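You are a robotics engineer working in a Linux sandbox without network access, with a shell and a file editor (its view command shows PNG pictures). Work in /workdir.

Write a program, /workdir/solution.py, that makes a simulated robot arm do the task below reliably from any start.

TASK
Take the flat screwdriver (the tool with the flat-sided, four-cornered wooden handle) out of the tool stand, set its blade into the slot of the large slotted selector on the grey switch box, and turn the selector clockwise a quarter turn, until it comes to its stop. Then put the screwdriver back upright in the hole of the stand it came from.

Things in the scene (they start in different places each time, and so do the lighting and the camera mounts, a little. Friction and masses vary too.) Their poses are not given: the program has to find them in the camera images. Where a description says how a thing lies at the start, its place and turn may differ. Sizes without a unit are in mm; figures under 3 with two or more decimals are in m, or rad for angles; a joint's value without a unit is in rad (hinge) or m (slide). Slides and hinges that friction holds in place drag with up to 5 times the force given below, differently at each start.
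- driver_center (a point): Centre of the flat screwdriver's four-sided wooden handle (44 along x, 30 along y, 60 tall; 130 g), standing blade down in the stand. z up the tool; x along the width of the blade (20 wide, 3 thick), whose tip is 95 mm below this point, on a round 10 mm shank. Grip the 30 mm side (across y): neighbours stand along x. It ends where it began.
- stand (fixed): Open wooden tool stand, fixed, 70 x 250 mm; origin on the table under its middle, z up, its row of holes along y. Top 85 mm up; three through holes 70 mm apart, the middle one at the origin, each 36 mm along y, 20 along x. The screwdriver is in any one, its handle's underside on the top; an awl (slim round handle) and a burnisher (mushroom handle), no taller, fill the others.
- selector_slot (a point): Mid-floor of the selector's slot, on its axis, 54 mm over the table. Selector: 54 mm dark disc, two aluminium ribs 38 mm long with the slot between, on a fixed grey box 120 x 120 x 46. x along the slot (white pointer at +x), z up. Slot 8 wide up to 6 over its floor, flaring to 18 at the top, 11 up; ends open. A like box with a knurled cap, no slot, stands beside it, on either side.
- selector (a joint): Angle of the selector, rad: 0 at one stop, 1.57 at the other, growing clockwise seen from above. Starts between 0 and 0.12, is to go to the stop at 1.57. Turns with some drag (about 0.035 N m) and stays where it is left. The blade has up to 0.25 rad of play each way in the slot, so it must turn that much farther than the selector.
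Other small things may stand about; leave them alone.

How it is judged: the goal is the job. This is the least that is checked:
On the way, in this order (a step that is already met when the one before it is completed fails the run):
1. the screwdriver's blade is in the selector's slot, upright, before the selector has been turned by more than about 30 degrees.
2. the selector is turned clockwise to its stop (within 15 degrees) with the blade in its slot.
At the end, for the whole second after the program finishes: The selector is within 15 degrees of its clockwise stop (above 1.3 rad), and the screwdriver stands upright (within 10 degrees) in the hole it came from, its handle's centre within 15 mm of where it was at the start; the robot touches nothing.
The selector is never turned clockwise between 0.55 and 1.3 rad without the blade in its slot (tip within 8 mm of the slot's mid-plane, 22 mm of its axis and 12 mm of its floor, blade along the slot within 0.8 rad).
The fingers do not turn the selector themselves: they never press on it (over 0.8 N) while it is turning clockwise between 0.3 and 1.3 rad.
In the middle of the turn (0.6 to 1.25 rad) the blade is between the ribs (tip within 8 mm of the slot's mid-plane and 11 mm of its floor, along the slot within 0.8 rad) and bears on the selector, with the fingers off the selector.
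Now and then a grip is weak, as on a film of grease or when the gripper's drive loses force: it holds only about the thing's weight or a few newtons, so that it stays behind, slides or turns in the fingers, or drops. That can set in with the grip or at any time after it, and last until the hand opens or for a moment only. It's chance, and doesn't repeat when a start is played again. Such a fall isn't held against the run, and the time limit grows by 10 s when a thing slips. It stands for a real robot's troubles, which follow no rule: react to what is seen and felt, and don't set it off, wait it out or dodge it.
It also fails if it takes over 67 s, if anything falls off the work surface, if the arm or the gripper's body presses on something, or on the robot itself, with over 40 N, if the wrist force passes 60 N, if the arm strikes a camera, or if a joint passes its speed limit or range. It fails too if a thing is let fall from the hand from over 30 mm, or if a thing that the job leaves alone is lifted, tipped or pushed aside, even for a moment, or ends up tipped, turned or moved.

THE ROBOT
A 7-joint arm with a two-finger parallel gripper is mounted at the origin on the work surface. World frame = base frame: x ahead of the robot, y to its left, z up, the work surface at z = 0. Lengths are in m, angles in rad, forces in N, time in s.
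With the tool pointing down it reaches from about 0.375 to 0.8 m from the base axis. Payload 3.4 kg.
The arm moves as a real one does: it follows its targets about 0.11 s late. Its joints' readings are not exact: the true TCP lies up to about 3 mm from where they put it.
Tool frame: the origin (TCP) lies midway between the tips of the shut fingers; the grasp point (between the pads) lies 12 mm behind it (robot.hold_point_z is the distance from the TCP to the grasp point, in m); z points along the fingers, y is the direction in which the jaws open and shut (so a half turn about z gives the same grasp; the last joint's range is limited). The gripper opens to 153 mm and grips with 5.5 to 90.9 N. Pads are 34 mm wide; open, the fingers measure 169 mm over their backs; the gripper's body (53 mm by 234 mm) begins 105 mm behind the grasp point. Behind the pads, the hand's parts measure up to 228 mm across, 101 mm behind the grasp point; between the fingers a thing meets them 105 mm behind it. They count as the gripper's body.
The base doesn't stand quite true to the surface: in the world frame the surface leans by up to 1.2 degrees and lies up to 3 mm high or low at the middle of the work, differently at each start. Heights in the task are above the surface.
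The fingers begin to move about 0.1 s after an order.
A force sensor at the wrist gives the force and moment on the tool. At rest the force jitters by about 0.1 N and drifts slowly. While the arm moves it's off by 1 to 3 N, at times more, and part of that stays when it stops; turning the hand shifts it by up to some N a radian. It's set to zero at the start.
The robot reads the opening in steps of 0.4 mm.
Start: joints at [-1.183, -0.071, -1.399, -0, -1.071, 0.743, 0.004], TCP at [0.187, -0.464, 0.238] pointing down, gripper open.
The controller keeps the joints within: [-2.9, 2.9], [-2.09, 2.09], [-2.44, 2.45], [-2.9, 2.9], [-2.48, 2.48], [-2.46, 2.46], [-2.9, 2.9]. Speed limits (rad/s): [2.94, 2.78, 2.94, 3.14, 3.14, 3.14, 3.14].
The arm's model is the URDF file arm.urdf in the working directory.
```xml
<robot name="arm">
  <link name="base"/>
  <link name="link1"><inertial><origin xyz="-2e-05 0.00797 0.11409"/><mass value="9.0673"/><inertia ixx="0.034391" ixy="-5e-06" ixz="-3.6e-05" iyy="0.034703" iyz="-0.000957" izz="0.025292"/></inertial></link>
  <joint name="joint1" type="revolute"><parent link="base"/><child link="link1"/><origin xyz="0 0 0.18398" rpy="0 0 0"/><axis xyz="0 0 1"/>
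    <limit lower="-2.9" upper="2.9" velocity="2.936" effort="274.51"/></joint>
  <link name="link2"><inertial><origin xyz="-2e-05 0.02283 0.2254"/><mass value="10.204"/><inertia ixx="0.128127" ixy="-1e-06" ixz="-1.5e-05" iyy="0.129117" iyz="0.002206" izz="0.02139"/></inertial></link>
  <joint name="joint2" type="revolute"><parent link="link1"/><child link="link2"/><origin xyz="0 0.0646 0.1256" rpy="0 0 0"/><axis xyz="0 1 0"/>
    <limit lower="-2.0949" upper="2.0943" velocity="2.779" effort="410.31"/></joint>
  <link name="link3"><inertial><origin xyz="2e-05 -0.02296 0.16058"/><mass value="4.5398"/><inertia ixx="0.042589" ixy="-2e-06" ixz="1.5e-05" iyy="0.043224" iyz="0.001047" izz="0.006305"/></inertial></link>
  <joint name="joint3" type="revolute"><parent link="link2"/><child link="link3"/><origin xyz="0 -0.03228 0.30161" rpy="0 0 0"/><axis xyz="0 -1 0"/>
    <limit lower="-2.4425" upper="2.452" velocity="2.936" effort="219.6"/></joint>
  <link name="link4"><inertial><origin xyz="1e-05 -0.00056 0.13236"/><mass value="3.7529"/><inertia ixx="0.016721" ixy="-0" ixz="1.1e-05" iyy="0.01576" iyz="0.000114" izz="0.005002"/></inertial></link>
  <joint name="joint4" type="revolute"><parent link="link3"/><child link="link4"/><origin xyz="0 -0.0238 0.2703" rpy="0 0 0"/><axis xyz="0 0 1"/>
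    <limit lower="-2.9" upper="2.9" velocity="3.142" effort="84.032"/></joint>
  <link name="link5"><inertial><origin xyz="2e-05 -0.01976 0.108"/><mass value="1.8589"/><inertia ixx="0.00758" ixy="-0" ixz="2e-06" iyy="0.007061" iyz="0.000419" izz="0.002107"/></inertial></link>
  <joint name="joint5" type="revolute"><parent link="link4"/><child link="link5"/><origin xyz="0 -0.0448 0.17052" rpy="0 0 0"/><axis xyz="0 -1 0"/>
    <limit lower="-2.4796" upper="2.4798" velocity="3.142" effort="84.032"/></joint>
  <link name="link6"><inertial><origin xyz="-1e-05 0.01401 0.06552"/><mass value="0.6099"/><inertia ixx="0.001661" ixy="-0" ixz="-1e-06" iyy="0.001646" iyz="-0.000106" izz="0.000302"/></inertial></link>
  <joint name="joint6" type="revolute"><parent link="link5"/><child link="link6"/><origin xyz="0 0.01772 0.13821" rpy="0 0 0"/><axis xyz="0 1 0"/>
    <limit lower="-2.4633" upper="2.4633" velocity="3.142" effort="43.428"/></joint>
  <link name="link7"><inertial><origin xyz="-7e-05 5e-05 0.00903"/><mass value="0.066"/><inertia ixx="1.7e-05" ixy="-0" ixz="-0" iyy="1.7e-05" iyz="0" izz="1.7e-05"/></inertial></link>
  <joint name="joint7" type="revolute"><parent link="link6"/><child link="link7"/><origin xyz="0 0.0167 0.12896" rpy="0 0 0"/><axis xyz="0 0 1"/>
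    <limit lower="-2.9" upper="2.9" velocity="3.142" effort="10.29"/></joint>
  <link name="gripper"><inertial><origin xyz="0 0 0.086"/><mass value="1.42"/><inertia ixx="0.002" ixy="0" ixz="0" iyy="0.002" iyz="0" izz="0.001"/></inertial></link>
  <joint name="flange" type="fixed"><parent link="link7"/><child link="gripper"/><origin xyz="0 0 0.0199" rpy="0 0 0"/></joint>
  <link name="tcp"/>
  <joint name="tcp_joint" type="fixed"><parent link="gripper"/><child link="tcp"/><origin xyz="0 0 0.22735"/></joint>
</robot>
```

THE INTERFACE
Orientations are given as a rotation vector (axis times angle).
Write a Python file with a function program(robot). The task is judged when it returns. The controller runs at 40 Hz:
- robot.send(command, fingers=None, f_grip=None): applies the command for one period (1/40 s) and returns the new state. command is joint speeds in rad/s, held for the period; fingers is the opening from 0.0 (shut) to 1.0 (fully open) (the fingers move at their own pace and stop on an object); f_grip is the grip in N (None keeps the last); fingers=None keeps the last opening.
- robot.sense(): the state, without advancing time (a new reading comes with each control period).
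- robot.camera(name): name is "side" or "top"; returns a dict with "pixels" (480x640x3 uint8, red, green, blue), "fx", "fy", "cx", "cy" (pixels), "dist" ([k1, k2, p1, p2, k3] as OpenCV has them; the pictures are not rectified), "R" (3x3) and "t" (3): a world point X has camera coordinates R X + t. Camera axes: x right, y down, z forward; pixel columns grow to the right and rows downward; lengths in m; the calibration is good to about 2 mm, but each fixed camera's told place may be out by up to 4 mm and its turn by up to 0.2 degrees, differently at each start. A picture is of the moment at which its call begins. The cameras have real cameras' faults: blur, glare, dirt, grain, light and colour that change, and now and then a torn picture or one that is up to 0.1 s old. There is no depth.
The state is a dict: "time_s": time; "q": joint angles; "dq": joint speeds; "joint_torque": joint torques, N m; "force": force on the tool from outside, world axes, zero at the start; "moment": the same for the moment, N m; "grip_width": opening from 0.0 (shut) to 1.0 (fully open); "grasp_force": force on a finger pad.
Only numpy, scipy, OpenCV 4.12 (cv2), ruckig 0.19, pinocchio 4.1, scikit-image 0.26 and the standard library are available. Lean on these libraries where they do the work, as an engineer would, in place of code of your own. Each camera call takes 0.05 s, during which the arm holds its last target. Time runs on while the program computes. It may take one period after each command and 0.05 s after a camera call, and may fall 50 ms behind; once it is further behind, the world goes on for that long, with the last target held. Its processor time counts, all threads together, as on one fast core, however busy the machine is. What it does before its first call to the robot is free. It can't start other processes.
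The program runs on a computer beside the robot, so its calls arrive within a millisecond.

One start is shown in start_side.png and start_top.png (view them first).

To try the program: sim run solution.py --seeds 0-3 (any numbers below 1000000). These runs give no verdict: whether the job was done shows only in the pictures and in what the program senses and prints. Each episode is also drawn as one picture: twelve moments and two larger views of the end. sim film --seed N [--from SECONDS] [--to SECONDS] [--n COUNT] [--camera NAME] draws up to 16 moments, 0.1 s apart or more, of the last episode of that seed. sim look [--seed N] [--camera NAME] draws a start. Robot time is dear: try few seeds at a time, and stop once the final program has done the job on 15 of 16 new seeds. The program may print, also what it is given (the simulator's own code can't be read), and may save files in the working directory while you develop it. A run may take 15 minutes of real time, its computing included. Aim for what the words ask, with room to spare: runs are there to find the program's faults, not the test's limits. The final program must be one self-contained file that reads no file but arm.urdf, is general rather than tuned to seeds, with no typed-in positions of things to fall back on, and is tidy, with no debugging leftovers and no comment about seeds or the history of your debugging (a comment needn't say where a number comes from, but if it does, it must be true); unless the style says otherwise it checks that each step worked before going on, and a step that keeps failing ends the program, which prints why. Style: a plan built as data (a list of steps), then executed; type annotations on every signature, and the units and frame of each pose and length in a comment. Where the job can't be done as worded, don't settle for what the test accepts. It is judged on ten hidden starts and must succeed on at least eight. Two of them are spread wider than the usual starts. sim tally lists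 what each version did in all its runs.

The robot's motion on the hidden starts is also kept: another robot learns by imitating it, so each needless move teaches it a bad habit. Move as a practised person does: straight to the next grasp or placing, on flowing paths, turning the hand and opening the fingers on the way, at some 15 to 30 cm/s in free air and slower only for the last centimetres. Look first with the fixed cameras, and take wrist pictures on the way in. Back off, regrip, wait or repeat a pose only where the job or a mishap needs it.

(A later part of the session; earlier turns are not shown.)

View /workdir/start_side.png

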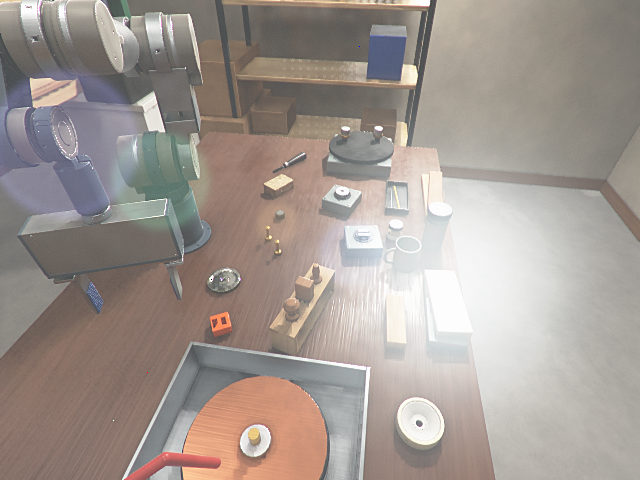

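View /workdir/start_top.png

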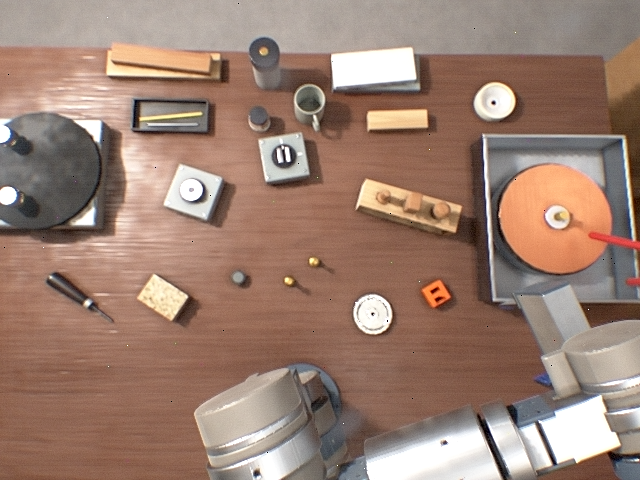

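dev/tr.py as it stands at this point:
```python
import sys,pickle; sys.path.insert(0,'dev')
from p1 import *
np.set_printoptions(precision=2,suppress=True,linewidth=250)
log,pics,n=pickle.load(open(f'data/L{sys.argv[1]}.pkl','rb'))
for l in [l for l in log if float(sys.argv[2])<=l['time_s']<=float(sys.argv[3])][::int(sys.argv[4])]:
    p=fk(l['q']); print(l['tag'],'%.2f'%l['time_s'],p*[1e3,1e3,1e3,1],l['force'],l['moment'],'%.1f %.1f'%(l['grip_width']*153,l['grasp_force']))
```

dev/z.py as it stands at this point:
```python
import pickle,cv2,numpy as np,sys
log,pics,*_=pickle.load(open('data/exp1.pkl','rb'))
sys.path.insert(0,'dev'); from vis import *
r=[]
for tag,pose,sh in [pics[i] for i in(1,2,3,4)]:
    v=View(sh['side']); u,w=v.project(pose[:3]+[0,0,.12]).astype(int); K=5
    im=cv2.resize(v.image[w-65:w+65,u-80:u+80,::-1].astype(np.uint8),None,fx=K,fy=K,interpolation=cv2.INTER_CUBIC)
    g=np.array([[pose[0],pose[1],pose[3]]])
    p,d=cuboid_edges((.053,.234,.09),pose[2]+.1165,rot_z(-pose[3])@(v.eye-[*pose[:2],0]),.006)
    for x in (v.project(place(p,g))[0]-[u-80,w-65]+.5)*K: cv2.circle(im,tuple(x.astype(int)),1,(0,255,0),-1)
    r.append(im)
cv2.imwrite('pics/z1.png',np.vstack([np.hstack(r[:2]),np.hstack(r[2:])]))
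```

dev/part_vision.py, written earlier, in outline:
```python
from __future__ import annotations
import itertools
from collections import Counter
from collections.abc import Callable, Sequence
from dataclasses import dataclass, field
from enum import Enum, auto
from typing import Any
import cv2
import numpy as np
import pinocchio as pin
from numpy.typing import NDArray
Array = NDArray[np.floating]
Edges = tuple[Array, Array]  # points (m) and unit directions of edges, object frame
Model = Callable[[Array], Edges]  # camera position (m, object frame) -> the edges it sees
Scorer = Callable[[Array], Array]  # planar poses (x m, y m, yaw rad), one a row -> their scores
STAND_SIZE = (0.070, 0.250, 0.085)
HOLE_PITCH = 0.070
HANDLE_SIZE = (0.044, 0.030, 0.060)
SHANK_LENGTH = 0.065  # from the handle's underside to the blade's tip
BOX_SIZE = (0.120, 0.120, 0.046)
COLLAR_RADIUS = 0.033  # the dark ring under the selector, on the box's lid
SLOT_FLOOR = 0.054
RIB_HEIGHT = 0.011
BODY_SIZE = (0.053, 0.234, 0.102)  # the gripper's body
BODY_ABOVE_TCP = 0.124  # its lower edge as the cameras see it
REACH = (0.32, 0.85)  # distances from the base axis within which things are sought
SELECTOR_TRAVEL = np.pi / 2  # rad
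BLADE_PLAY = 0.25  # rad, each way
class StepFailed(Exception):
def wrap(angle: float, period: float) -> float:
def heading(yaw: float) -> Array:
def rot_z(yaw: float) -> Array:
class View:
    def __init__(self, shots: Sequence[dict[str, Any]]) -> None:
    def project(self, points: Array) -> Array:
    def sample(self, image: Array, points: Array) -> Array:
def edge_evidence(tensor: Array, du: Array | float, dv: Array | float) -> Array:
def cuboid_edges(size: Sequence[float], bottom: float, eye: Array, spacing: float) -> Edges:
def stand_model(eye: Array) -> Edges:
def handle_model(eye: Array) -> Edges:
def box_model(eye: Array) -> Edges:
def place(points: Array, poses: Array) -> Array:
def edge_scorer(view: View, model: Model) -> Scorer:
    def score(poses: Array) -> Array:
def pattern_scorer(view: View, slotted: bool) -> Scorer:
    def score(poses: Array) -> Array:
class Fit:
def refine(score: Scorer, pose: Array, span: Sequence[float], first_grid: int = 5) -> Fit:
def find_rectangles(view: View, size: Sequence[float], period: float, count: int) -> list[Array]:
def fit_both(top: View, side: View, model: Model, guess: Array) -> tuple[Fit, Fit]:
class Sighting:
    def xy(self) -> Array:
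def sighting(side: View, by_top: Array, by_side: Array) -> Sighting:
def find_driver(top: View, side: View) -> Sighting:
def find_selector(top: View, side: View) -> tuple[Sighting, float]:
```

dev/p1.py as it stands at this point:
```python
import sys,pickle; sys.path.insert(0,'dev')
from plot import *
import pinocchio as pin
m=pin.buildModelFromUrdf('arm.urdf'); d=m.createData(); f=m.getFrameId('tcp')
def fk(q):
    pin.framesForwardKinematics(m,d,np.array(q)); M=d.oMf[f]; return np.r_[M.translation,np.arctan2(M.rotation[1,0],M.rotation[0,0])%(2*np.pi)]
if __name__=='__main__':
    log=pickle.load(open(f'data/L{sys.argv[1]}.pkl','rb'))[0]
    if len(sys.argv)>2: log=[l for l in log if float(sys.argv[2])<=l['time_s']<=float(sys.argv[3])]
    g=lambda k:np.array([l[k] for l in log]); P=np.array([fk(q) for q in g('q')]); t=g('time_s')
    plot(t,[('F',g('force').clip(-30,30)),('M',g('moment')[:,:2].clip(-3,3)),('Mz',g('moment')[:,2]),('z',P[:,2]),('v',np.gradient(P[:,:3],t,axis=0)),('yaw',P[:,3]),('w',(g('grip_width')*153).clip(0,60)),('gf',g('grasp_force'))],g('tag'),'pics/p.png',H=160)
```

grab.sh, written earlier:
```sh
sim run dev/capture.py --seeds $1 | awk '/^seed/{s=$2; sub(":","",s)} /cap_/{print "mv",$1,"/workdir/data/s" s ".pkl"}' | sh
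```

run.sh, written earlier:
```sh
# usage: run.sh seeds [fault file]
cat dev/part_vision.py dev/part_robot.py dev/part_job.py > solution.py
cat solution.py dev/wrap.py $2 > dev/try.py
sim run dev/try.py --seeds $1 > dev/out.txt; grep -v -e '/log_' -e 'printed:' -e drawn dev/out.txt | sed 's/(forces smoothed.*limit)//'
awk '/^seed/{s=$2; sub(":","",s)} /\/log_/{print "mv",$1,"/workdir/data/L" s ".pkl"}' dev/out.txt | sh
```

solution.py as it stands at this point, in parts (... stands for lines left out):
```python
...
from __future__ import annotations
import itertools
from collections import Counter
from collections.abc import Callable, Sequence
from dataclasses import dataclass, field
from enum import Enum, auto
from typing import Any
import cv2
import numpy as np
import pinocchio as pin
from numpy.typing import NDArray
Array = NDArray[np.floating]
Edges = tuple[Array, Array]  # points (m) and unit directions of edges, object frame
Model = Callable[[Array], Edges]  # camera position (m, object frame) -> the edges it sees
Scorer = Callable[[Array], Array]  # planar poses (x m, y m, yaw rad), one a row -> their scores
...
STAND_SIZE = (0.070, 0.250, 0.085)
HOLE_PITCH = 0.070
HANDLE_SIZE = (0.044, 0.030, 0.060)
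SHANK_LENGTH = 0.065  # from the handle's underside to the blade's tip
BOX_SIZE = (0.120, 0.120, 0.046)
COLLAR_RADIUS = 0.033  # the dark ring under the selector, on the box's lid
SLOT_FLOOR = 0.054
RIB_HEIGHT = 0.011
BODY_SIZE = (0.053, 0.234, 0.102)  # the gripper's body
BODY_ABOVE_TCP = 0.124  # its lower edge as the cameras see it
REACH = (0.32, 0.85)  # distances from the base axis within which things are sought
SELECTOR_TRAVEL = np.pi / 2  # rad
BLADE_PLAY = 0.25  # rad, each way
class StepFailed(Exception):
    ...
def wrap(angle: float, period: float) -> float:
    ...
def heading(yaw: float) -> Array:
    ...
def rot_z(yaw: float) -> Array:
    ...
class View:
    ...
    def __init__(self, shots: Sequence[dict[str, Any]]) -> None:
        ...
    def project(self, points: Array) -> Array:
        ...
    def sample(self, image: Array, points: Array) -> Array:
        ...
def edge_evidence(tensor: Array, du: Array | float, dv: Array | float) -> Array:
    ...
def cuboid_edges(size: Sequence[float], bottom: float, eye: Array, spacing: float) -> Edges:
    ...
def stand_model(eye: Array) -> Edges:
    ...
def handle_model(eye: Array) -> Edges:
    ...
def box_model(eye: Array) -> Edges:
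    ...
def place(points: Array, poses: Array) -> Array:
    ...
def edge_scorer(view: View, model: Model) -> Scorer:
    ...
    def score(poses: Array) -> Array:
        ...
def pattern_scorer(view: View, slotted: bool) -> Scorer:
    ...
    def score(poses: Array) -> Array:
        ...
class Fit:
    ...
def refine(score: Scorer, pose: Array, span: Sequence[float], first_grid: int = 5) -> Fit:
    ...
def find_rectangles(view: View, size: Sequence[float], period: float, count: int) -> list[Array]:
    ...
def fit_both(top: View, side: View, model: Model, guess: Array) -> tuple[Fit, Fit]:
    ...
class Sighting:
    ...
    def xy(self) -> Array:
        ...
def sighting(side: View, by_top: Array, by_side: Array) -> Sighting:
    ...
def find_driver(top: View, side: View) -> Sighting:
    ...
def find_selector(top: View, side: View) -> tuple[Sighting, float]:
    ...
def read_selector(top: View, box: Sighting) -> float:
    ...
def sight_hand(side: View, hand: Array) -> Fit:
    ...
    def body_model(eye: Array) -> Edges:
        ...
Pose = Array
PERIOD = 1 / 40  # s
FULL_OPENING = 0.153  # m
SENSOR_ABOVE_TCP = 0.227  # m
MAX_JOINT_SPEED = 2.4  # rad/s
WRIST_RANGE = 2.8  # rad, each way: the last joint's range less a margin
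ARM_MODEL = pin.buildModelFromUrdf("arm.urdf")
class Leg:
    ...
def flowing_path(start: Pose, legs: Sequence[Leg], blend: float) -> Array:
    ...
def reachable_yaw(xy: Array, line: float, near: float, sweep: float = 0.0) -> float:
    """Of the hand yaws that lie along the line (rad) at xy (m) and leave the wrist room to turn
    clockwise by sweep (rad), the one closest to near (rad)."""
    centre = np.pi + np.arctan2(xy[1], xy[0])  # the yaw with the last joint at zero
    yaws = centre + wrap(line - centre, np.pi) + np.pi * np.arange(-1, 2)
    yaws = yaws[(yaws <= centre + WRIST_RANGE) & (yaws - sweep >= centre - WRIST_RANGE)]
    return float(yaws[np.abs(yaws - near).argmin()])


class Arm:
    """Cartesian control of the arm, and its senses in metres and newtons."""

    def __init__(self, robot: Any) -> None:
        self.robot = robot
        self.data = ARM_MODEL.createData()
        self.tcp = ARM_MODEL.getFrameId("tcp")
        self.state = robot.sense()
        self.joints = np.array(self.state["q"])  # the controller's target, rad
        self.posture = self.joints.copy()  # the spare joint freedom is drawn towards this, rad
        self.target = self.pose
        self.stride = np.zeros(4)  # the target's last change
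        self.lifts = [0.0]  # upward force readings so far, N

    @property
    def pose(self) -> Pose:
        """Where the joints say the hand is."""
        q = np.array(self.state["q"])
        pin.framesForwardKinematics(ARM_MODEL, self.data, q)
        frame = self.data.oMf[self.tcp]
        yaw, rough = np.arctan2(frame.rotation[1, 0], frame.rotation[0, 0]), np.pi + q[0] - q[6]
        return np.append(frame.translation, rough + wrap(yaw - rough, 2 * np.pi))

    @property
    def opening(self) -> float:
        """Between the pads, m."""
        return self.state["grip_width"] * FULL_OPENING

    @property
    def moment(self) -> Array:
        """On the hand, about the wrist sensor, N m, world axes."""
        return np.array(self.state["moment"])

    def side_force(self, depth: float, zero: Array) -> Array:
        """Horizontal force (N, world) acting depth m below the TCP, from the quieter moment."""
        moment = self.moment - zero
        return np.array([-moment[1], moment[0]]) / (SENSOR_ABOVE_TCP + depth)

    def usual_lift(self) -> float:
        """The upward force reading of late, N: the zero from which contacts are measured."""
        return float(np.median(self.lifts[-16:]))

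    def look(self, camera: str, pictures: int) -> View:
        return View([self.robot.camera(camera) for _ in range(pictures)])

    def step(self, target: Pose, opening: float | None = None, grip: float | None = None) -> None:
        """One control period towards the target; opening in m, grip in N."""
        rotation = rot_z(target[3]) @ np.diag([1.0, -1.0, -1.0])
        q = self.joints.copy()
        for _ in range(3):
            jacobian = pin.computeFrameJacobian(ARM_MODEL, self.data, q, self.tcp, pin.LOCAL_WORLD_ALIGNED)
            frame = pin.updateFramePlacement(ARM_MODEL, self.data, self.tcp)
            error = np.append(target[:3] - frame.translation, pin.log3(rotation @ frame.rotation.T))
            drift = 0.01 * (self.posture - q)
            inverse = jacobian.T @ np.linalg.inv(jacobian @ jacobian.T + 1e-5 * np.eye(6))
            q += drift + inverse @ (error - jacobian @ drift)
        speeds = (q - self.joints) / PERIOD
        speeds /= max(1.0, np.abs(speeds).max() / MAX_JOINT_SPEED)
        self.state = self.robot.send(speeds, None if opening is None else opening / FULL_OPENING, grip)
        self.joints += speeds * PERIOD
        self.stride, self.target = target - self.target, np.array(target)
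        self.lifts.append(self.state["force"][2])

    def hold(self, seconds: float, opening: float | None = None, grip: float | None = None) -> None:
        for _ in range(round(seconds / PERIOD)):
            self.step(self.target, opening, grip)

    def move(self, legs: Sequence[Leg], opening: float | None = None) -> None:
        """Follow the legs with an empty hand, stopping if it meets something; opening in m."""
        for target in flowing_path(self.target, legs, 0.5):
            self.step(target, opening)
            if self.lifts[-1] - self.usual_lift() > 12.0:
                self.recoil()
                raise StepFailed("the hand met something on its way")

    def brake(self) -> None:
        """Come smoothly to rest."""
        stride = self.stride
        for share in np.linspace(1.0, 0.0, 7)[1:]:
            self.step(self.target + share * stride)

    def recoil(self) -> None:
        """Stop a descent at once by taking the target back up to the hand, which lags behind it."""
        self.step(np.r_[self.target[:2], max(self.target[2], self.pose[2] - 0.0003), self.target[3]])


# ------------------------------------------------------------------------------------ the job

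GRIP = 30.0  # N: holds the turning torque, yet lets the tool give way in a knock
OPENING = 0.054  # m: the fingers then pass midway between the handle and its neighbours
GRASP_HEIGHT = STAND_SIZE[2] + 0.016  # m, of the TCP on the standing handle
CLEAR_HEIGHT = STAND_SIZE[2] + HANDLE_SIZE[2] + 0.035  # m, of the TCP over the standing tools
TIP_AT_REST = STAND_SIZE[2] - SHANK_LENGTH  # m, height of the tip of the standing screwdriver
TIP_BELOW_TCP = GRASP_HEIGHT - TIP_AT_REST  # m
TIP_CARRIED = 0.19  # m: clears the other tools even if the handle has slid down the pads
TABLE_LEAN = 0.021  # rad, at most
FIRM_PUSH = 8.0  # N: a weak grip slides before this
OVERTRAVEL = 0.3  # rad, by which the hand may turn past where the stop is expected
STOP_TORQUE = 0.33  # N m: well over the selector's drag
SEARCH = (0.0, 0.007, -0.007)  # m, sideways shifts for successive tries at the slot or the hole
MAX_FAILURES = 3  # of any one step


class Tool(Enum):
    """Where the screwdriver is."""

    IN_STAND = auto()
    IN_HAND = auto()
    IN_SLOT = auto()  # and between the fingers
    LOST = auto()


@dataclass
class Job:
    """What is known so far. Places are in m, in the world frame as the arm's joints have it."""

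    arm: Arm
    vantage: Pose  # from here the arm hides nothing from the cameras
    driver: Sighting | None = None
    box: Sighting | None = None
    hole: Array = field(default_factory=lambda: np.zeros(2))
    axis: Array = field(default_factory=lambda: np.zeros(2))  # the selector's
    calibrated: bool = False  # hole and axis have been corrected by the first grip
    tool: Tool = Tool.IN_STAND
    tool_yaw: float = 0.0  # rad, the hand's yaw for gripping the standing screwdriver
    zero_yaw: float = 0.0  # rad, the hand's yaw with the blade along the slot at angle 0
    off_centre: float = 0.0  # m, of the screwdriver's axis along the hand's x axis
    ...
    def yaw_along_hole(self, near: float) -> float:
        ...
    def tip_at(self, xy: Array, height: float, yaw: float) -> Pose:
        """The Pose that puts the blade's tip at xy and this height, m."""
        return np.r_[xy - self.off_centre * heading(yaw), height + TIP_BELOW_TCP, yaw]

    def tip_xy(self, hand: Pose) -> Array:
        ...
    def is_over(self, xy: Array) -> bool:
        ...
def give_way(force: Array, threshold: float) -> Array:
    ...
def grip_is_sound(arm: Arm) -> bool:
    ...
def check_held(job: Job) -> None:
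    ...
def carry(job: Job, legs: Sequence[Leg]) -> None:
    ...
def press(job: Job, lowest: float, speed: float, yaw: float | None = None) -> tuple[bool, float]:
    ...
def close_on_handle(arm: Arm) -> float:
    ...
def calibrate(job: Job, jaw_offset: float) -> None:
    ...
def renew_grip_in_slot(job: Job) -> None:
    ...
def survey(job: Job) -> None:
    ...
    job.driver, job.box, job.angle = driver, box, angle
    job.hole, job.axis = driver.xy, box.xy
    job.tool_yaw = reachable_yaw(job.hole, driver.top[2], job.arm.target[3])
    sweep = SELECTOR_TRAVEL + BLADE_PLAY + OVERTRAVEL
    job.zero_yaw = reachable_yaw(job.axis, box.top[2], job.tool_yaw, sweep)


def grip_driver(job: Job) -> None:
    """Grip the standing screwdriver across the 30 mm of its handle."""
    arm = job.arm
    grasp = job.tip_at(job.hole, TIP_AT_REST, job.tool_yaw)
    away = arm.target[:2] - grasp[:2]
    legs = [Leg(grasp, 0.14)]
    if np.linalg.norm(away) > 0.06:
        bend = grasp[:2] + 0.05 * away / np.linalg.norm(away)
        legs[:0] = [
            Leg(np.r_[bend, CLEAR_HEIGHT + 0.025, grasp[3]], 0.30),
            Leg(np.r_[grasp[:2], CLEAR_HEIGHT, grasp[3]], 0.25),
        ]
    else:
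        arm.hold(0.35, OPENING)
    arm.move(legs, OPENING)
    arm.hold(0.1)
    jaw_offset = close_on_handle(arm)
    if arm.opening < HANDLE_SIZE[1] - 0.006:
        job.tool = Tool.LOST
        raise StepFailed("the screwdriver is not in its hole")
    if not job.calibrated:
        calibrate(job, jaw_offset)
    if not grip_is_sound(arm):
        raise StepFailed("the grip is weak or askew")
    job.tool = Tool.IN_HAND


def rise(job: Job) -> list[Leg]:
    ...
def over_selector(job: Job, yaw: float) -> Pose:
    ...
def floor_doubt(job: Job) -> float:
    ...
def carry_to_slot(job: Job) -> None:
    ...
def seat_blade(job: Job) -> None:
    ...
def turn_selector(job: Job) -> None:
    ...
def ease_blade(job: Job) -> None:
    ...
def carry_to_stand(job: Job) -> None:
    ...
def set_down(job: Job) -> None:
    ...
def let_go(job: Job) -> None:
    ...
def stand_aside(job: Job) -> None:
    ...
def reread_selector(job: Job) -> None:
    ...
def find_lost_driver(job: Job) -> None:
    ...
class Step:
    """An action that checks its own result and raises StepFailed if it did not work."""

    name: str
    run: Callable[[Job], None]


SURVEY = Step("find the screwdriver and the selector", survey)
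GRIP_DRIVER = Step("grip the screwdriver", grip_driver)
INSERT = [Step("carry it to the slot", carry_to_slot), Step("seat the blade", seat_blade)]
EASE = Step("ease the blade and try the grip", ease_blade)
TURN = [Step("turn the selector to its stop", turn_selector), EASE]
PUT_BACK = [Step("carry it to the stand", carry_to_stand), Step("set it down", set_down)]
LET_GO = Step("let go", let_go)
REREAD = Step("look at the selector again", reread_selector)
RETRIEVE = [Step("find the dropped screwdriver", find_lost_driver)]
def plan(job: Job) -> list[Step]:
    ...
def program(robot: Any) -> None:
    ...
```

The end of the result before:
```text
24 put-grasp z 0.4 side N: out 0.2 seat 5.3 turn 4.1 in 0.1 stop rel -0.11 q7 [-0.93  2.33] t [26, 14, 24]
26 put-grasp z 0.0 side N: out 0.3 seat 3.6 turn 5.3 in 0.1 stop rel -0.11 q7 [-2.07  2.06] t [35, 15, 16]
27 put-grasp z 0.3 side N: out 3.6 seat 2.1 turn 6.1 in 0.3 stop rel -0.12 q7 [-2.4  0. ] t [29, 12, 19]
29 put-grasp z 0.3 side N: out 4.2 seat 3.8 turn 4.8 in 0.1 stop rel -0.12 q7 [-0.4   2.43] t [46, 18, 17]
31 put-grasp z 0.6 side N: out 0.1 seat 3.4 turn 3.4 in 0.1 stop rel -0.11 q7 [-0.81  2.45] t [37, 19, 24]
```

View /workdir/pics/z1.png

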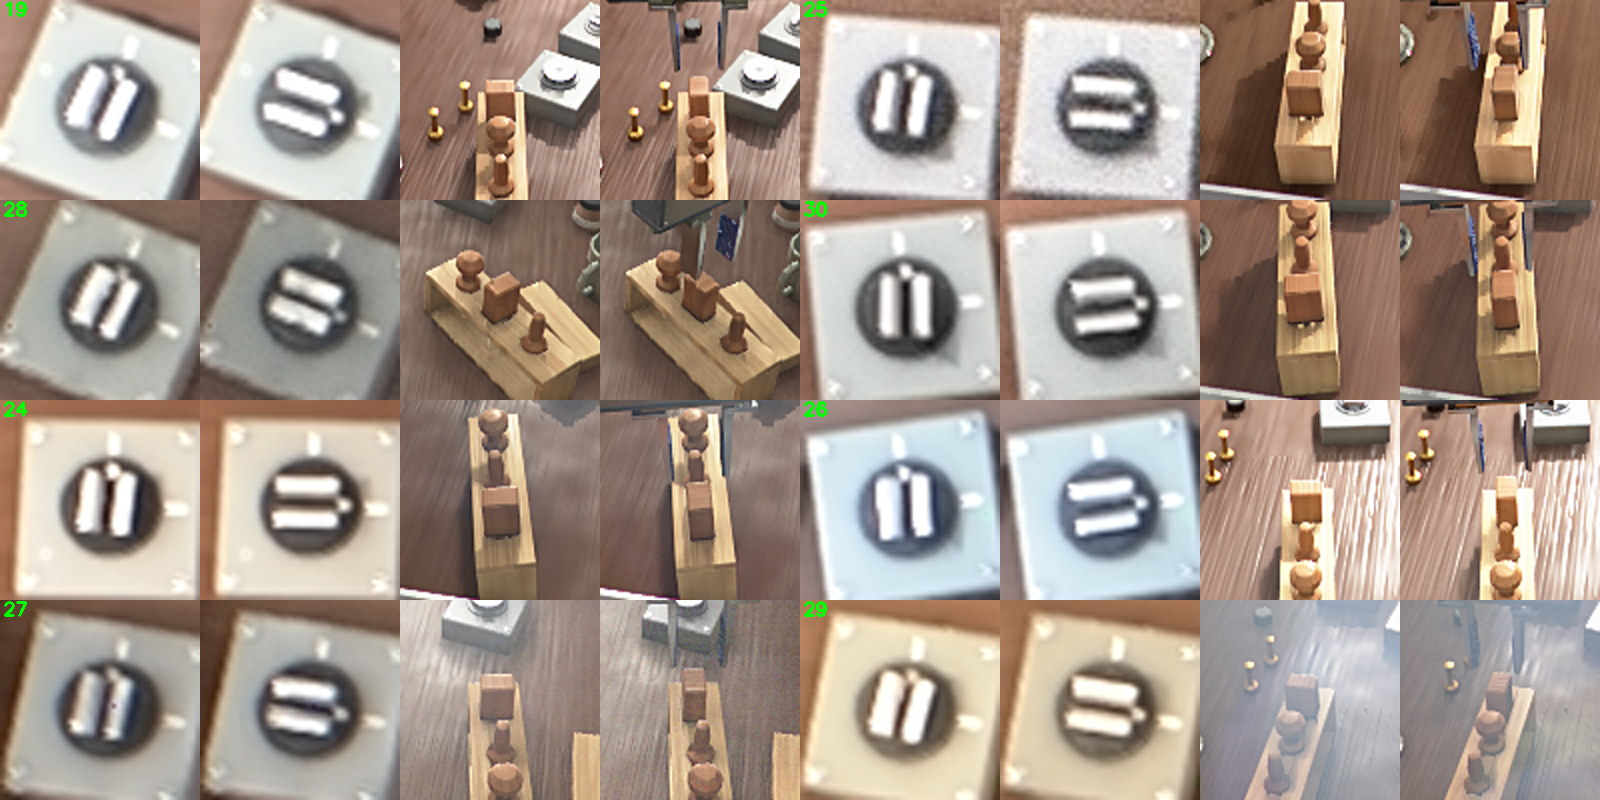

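```bash
cd /workdir; python dev/tr.py 29 4.3 5.6 2; python dev/tr.py 27 4.7 5.7 2
cat > dev/f6.py <<'E'
MAX_FAILURES=1
def FAULT(s,tag,t,fingers,f):
    if tag=='carry_to_slot' and not s.mem.get('done'):
        j=s.job; share=s.mem.setdefault('share',.35+.5*(abs(j.axis[0])*1e3%10)/10)
        if np.linalg.norm(j.arm.pose[:2]-j.hole)>share*np.linalg.norm(j.axis-j.hole):
            s.mem['n']=s.mem.get('n',0)+1
            if s.mem['n']>6: s.mem['done']=1
            return .0315/.153,f
    return fingers,f
E
sh dev/run.sh 32-35 dev/f6.py
cat > dev/z.py <<'E'
import pickle,cv2,numpy as np,sys
A=[]
for s in sys.argv[1:]:
    log,pics,n=pickle.load(open(f'data/L{s}.pkl','rb'))
    t=[p[3] for p in pics if p[1]=='top'][-1]['pixels'][60:340,110:510,::-1]; u=[p[3] for p in pics if p[1]=='side'][-1]['pixels'][130:410,150:550,::-1]
    A.append(np.vstack([t,u]))
cv2.imwrite('pics/z1.png',np.hstack(A))
E
python dev/z.py 32 33 34 35
```

View /workdir/pics/z1.png

```text
carry_to_slot 4.31 [ 425.68 -147.32  102.97    3.1 ] [-2.92  1.45 -0.46] [ 0.   -0.01 -0.02] 30.0 29.8
carry_to_slot 4.36 [ 425.72 -146.47  104.49    3.06] [-3.36  1.5  -1.43] [ 0.   -0.03 -0.01] 30.0 29.8
carry_to_slot 4.41 [ 425.94 -145.89  106.33    2.99] [-3.06  1.83 -2.22] [ 0.01 -0.04 -0.01] 30.0 29.8
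carry_to_slot 4.46 [ 426.17 -145.64  108.24    2.91] [-3.32  1.13 -1.65] [ 0.   -0.04 -0.01] 30.0 29.8
carry_to_slot 4.51 [ 426.3  -145.64  110.07    2.81] [-1.49  1.13 -1.98] [-0.02 -0.02 -0.02] 30.0 29.8
carry_to_slot 4.56 [ 426.32 -145.66  111.75    2.71] [-2.28  0.16 -1.64] [-0.01 -0.03 -0.01] 30.0 29.8
carry_to_slot 4.61 [ 426.23 -145.62  113.29    2.61] [-1.35  1.21 -1.84] [-0.   -0.02 -0.02] 30.0 29.8
carry_to_slot 4.66 [ 426.08 -145.66  114.79    2.51] [-2.28  1.13 -2.1 ] [-0.01 -0.03 -0.01] 30.0 29.8
carry_to_slot 4.71 [ 425.91 -145.74  116.28    2.4 ] [-0.53 -0.73 -1.74] [-0.   -0.01 -0.01] 30.0 29.8
carry_to_slot 4.76 [ 425.75 -145.86  117.77    2.3 ] [-0.75 -0.32 -1.22] [ 0.   -0.   -0.01] 30.0 29.8
carry_to_slot 4.81 [ 425.6  -145.98  119.29    2.19] [-1.09  0.69 -0.72] [-0.   -0.01  0.  ] 30.0 29.8
carry_to_slot 4.86 [ 425.46 -146.14  120.84    2.09] [-1.57 -0.64 -1.31] [-0.01 -0.   -0.  ] 30.0 29.8
carry_to_slot 4.91 [ 425.28 -146.29  122.38    1.98] [-0.    0.22 -0.81] [-0.   -0.   -0.01] 30.0 29.8
carry_to_slot 4.96 [ 425.04 -146.39  124.03    1.88] [-0.14 -0.46 -1.87] [-0.01 -0.02 -0.01] 30.0 29.8
carry_to_slot 5.01 [ 424.58 -146.44  126.1     1.79] [ 0.11 -0.32 -1.37] [-0.01 -0.02 -0.01] 30.0 29.8
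carry_to_slot 5.06 [ 424.29 -146.46  129.19    1.71] [ 2.55 -0.09 -3.03] [-0.02 -0.68 -0.01] 30.0 29.7
carry_to_slot 5.11 [ 424.41 -146.55  134.04    1.65] [ 3.81 -1.15 -3.6 ] [-0.03 -1.1  -0.02] 30.0 29.7
carry_to_slot 5.16 [ 424.51 -146.52  141.01    1.61] [ 5.42  0.24 -2.68] [-0.02 -1.29 -0.02] 30.0 29.7
carry_to_slot 5.21 [ 424.61 -146.51  150.1     1.59] [ 3.77 -1.05 -2.45] [-0.01 -1.   -0.01] 30.0 29.7
carry_to_slot 5.26 [ 424.21 -146.4   160.73    1.58] [-0.24 -0.33 -2.79] [ 0.03  0.04 -0.01] 30.0 29.8
carry_to_slot 5.31 [ 424.25 -146.41  172.14    1.57] [-1.29 -0.85 -2.55] [ 0.03  0.04 -0.01] 30.0 29.8
carry_to_slot 5.36 [ 425.1  -146.7   183.8     1.57] [ 0.26 -0.9  -0.86] [-0.01 -0.02 -0.  ] 30.0 29.8
carry_to_slot 5.41 [ 425.69 -146.92  195.37    1.57] [ 1.1  -0.42 -1.  ] [-0.01 -0.03 -0.01] 30.0 29.8
carry_to_slot 5.46 [ 425.79 -146.94  206.62    1.57] [ 0.34 -0.23 -0.5 ] [ 0.   -0.   -0.01] 30.0 29.8
carry_to_slot 5.51 [ 425.74 -146.92  217.77    1.57] [ 0.97 -0.03 -1.44] [ 0.    0.   -0.01] 30.0 29.8
carry_to_slot 5.56 [ 425.62 -146.87  228.91    1.57] [ 1.81 -1.63 -0.96] [ 0.01  0.01 -0.01] 30.0 29.8
carry_to_slot 4.71 [ 573.98 -228.16  110.54    3.69] [-1.63  2.01 -1.76] [ 0.1   0.05 -0.03] 30.0 29.9
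carry_to_slot 4.76 [ 573.89 -228.08  112.16    3.79] [-0.87  1.88 -2.04] [ 0.1   0.04 -0.02] 30.0 29.9
carry_to_slot 4.81 [ 573.79 -228.02  113.73    3.89] [-1.95  2.75 -1.73] [ 0.1   0.04 -0.01] 30.0 29.9
carry_to_slot 4.86 [ 573.62 -227.99  115.24    4.  ] [-2.22  3.8  -1.1 ] [ 0.1   0.06 -0.02] 30.0 29.9
carry_to_slot 4.91 [ 573.45 -227.92  116.75    4.1 ] [-1.    2.61  0.32] [ 0.1   0.08 -0.02] 30.0 29.9
carry_to_slot 4.96 [ 573.25 -227.84  118.25    4.21] [-1.6   2.08 -0.82] [ 0.09  0.07 -0.01] 30.0 29.9
carry_to_slot 5.01 [ 573.08 -227.73  119.78    4.31] [-1.86  2.86 -0.92] [ 0.1   0.09 -0.02] 30.0 29.9
carry_to_slot 5.06 [ 572.91 -227.64  121.3     4.42] [-2.78  2.16 -0.89] [ 0.09  0.09 -0.02] 30.0 29.9
carry_to_slot 5.11 [ 572.75 -227.49  122.89    4.52] [-3.29  1.78 -1.14] [ 0.08  0.09 -0.02] 30.0 29.9
carry_to_slot 5.16 [ 572.42 -227.31  124.61    4.62] [-3.13  1.84 -1.17] [ 0.09  0.08 -0.01] 30.0 29.9
carry_to_slot 5.21 [ 571.89 -227.07  126.93    4.71] [-2.91  1.74 -1.75] [ 0.09  0.08 -0.01] 30.0 29.9
carry_to_slot 5.26 [ 571.55 -226.82  130.46    4.78] [-0.05  3.04 -3.27] [ 0.24 -0.68 -0.01] 30.0 29.8
carry_to_slot 5.31 [ 571.66 -226.66  135.94    4.83] [ 1.46  3.25 -4.35] [ 0.28 -1.   -0.01] 30.0 29.8
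carry_to_slot 5.36 [ 571.77 -226.47  143.59    4.86] [ 1.32  2.19 -3.44] [ 0.26 -1.   -0.02] 30.0 29.8
carry_to_slot 5.41 [ 571.74 -226.34  153.26    4.88] [-1.06  1.55 -2.65] [ 0.16 -0.48 -0.02] 30.0 29.9
carry_to_slot 5.46 [ 571.42 -226.16  164.24    4.89] [-3.95  2.19 -2.65] [ 0.1   0.15 -0.02] 30.0 29.9
carry_to_slot 5.51 [ 571.97 -226.32  175.89    4.89] [-3.76  0.79 -2.39] [ 0.08  0.11 -0.02] 30.0 29.9
carry_to_slot 5.56 [ 572.76 -226.61  187.66    4.89] [-3.52  0.98 -1.86] [ 0.06  0.07 -0.02] 30.0 29.9
carry_to_slot 5.61 [ 573.16 -226.76  199.17    4.89] [-2.43  1.27 -0.67] [ 0.08  0.09 -0.02] 30.0 29.9
carry_to_slot 5.66 [ 573.2  -226.81  210.44    4.89] [-1.61  1.33 -1.41] [ 0.07  0.1  -0.02] 30.0 29.9
seed 32: ran (8.74 s, 0.29 s of it while the program computed)
  peaks : {'wrist_N': 2.69, 'joint_speed': 0.66}
    7.3 s: could not carry it to the slot: the screwdriver slipped out of the fingers
    giving up: that step keeps failing
    corr [ 0.665 -2.869] offc 0.7 floor -81.0 gf [ 0 30]
seed 33: ran (8.46 s, 0.28 s of it while the program computed)
  peaks : {'wrist_N': 2.48, 'joint_speed': 0.66}
    7.1 s: could not carry it to the slot: the screwdriver slipped out of the fingers
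    giving up: that step keeps failing
    corr [ 1.175 -0.459] offc -0.3 floor -81.0 gf [ 0 30]
seed 34: ran (8.14 s, 0.32 s of it while the program computed)
  peaks : {'wrist_N': 2.89, 'joint_speed': 0.66}
    6.7 s: could not carry it to the slot: the screwdriver slipped out of the fingers
    giving up: that step keeps failing
    corr [0.616 1.284] offc 0.4 floor -81.0 gf [ 0 30]
seed 35: ran (8.89 s, 0.32 s of it while the program computed)
  peaks : {'wrist_N': 2.94, 'joint_speed': 0.66}
    7.5 s: could not carry it to the slot: the screwdriver slipped out of the fingers
    giving up: that step keeps failing
    corr [0.898 0.996] offc 0.9 floor -81.0 gf [ 0 30]
4 run
```

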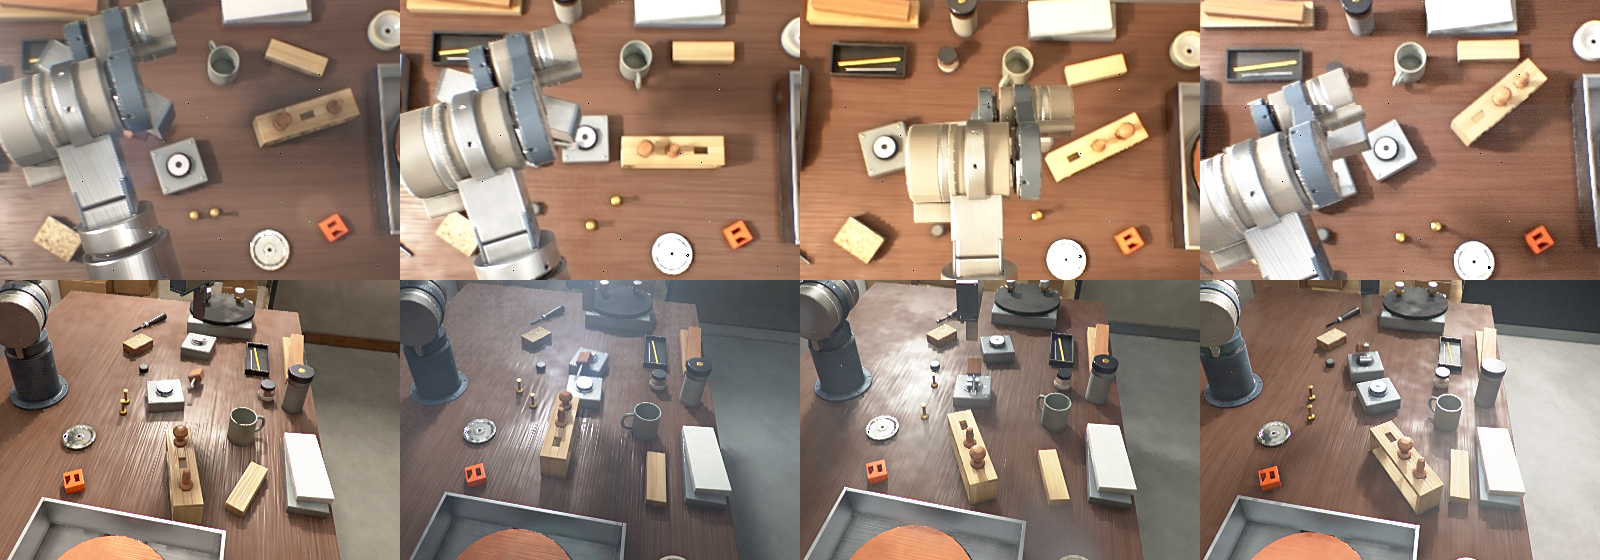

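```bash
cd /workdir; cat > dev/t8.py <<'E'
import sys,pickle; sys.path.insert(0,'dev')
from part_vision import *
from p1 import fk
np.set_printoptions(precision=1,suppress=True,linewidth=220)
for s in sys.argv[1:]:
    log,pics,n=pickle.load(open(f'data/L{s}.pkl','rb'))
    top=View([p[3] for p in pics if p[1]=='top'][:4]); side=View([p[3] for p in pics if p[1]=='side'][:4]); end=View([p[3] for p in pics if p[1]=='side'][-1:])
    d=find_driver(top,side); u=heading(d.top[2]); a=d.across
    h0=refine(edge_scorer(side,handle_model),d.side,(.006,.004,0),9); h1=refine(edge_scorer(end,handle_model),d.side+[0,0,np.pi/2],(.008,.008,0),9)
    g=[p for p in pics if p[1]=='side' and p[0] in('close','grip_driver')][:2]; hand=fk(g[0][2]['q']); sh=sight_hand(View([p[3] for p in g]),hand)
    P=fk([l for l in log if l['tag'] in('put','set_down')][-1]['q'])
    # tool start = hand + dl*ux ; tool end = P + dl*ux_end
    dl=np.cos(hand[3]-d.top[2]); ux,ue=heading(hand[3]),heading(P[3])
    off=n.get('delta',n.get('job',{}).get('off_centre'))
    hole=n.get('hole',n.get('job',{}).get('hole')); jaw=heading(hand[3]+np.pi/2); base=hand[:2]+jaw*(jaw@(hole-hand[:2]))
    true=(a@(h1.pose-h0.pose)[:2]-a@(P[:2]-base))/(a@(ue-ux))
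    print(s,'yaw %.2f'%d.top[2],'handle-stand %.1f'%(a@(h0.pose-d.side)[:2]*1e3),'end shift %.1f'%(a@(h1.pose-h0.pose)[:2]*1e3),'(%.2f %.2f)'%(h0.score,h1.score),'side-top %.1f'%(a@(d.side-d.top)[:2]*1e3),'hand %.1f'%(a@(sh.pose[:2]-hand[:2])*1e3),'offc %.1f true %.1f  (den %.1f)'%(off*1e3,true*1e3,a@(ue-ux)))
E
python dev/t8.py 0 1 4 5 6 7 8 9 10 11 16 17 18 19 24 25 26 27 29 30 31
python - <<'E'
import cv2,glob,numpy as np,os
A=[]
for s in(32,33,34,35):
    f=max(glob.glob(f'pics/film_*_{s}.png'),key=os.path.getmtime); im=cv2.imread(f); A.append(cv2.resize(im[775:975,790:1040],None,fx=1.6,fy=1.6,interpolation=cv2.INTER_CUBIC))
cv2.imwrite('pics/z1.png',np.hstack(A))
E
```

View /workdir/pics/z1.png

```text
0 yaw 0.41 handle-stand -3.2 end shift 2.3 (0.49 0.35) side-top -4.6 hand -0.8 offc 0.9 true 4.8  (den 0.8)
1 yaw 0.07 handle-stand -1.0 end shift -1.0 (0.41 0.34) side-top 3.3 hand 1.1 offc -1.1 true -0.2  (den 1.1)
4 yaw -0.18 handle-stand 2.1 end shift -4.1 (0.35 0.24) side-top -0.1 hand -2.7 offc -1.9 true -5.1  (den 1.3)
5 yaw 0.07 handle-stand 0.1 end shift 1.7 (0.41 0.45) side-top 1.7 hand -2.9 offc -3.8 true -2.5  (den 1.0)
6 yaw -0.49 handle-stand 0.6 end shift 1.7 (0.40 0.32) side-top 2.0 hand 0.0 offc 0.2 true 1.5  (den 1.4)
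7 yaw 0.09 handle-stand 0.5 end shift -1.3 (0.46 0.43) side-top -2.8 hand -3.2 offc -1.5 true -2.4  (den 1.1)
8 yaw -0.55 handle-stand -0.5 end shift 1.5 (0.32 0.28) side-top -2.6 hand -2.8 offc 0.7 true 2.2  (den 1.4)
9 yaw -0.19 handle-stand 2.0 end shift -1.6 (0.38 0.33) side-top -8.6 hand -2.4 offc 0.8 true -0.3  (den 1.3)
10 yaw 0.15 handle-stand 0.1 end shift 0.8 (0.35 0.33) side-top -1.1 hand -1.0 offc -1.4 true -0.4  (den 0.9)
11 yaw -0.14 handle-stand 1.7 end shift -0.8 (0.44 0.43) side-top 3.0 hand 0.5 offc -1.6 true -2.3  (den 1.2)
16 yaw -0.22 handle-stand -0.9 end shift 2.3 (0.36 0.31) side-top 3.2 hand -2.8 offc -0.4 true 1.2  (den 1.4)
17 yaw -0.90 handle-stand -0.8 end shift -8.5 (0.35 0.33) side-top 0.5 hand -2.2 offc -1.7 true -9.1  (den 1.2)
18 yaw 0.88 handle-stand -1.8 end shift 1.5 (0.29 0.26) side-top -0.2 hand -1.1 offc -2.2 true 16.0  (den 0.1)
19 yaw 0.27 handle-stand 0.5 end shift -2.1 (0.46 0.38) side-top -3.8 hand 1.0 offc 3.2 true 1.0  (den 1.0)
24 yaw 0.30 handle-stand -0.7 end shift -1.4 (0.50 0.47) side-top -1.0 hand -1.7 offc -0.7 true -2.3  (den 1.0)
25 yaw 0.13 handle-stand -0.9 end shift 2.0 (0.44 0.37) side-top 4.8 hand -0.2 offc -1.9 true -0.3  (den 1.2)
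26 yaw 0.16 handle-stand 1.2 end shift -0.0 (0.47 0.42) side-top 4.4 hand -2.6 offc -3.5 true -4.1  (den 1.0)
27 yaw 0.18 handle-stand 1.4 end shift -4.2 (0.28 0.36) side-top -10.1 hand -2.5 offc 2.0 true -2.1  (den 1.1)
29 yaw -0.00 handle-stand 3.8 end shift -4.5 (0.34 0.33) side-top -1.8 hand -0.4 offc 2.1 true -1.7  (den 1.2)
30 yaw 0.26 handle-stand -1.9 end shift 0.7 (0.41 0.40) side-top 3.3 hand -0.8 offc -1.8 true -1.2  (den 1.1)
31 yaw 0.25 handle-stand -2.1 end shift 0.0 (0.46 0.44) side-top -11.6 hand -5.6 offc 0.3 true 0.1  (den 0.9)
```

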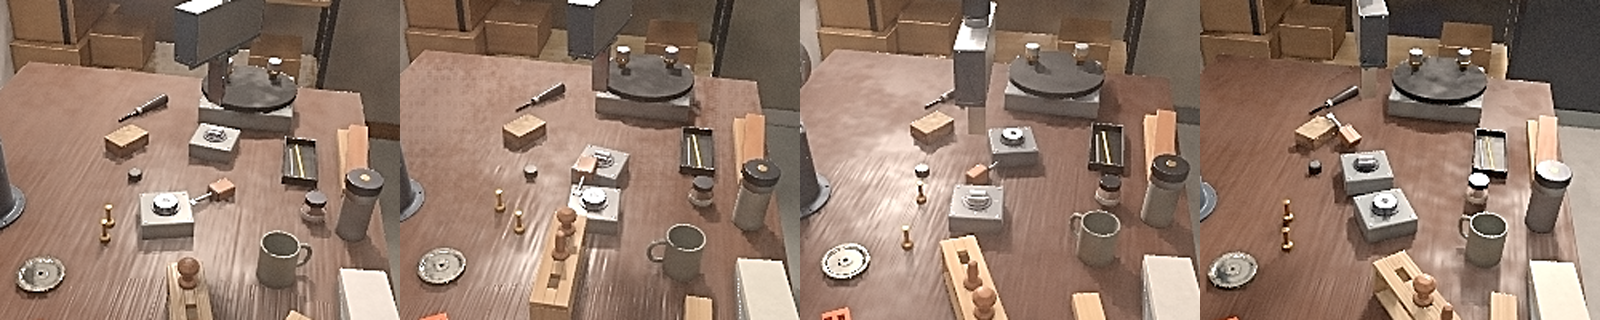

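```bash
cd /workdir; cat > dev/t9.py <<'E'
import sys,pickle; sys.path.insert(0,'dev')
from part_vision import *
from p1 import fk
np.set_printoptions(precision=2,suppress=True,linewidth=250)
for s in sys.argv[1:]:
    log,pics,n=pickle.load(open(f'data/L{s}.pkl','rb'))
    L=[l for l in log if l['tag']=='grip_driver']; k=next(i for i,l in enumerate(L) if l['grasp_force']>15); L=L[k-21:k+1]
    jaw=heading(fk(L[0]['q'])[3]+np.pi/2); M=np.array([l['moment'] for l in L]); M-=M[0]
    print(s,' '.join('%4d'%v for v in np.c_[-M[:,1],M[:,0]]@jaw/.227*100))
print('  ',' '.join('%4d'%(l['grip_width']*153) for l in L))
E
python dev/t9.py 16 17 18 19 24 25 26 27 29 31 32 33 34 35; sh dev/grab.sh 100-139; ls data/s1??.pkl | wc -l
```

```text
16    0    0   -2   -2   -1   -5   -8   -4   -5   -4   -3  -52  -46  -40  -40  -35  -30  -31  -29  -29  -28    3
17    0    1    2    3    3    3    7    2    2    4    2    5    6    9    4    8    4    9    7    5    4  -16
18    0   -3   -3    0   -2   -3   -3   -2   -4   -2    1    0    0    0    0    0   -4   -1  -38  -26  -20  -20
19    0    0    0    0   -1   -1    0    0    1    0    0    0    2    2    0    1    0    0   56   34   40  -10
24    0    0    3   -2    0    0    0   -2   -1    1   -1    7   18   25   33   34   32   33   32   35   33  -11
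25    0   -1    0   -1   -3   -3   -2   -5   -2   -3   -2   -2    0   -3   -4    0   -2   -4   -4  -55  -33    0
26    0   -1   -1    0    0    0   -1   -4   -3   -1   -1   -1   -2   -2   -1    1    1   -2    0    0    1  -27
27    0    1   -1   -1   -1   -5   -4   -2   -1    0   -4    0   -1  -71  -52  -40  -36  -34  -34  -34  -34  -27
29    0    0   -1   -1   -1   -2   -3   -1   -1   -2   -1    0    0    0  -54  -34   -8   -3   -1   -1   -2   97
31    0    0   -1    1   -1   -4    0   -1    0    0    2    0   -2    0    0    0   -1    0  -10  -34  -43   -4
32    0    4    3    0    0    0   -3   -1    0    1   -1   -4   -3   -1   -3   -6   -2   29   37   51   58   52
33    0    1    2    2   -1    2    0   -1    0    1    0    0    0    1    1    4    0    1    0    4    6    0
34    0    2    1    1    2    3    2    2    1    1    5    1    0    4    2    5   20   25   36   50   56   45
35    0    0    0    3    0    5    3    6    4    1    2    3    5    2    4    3    5    3    2   55   21    0
     53   53   53   53   53   52   51   50   48   47   45   43   42   41   39   38   36   35   33   32   30   30
40
```

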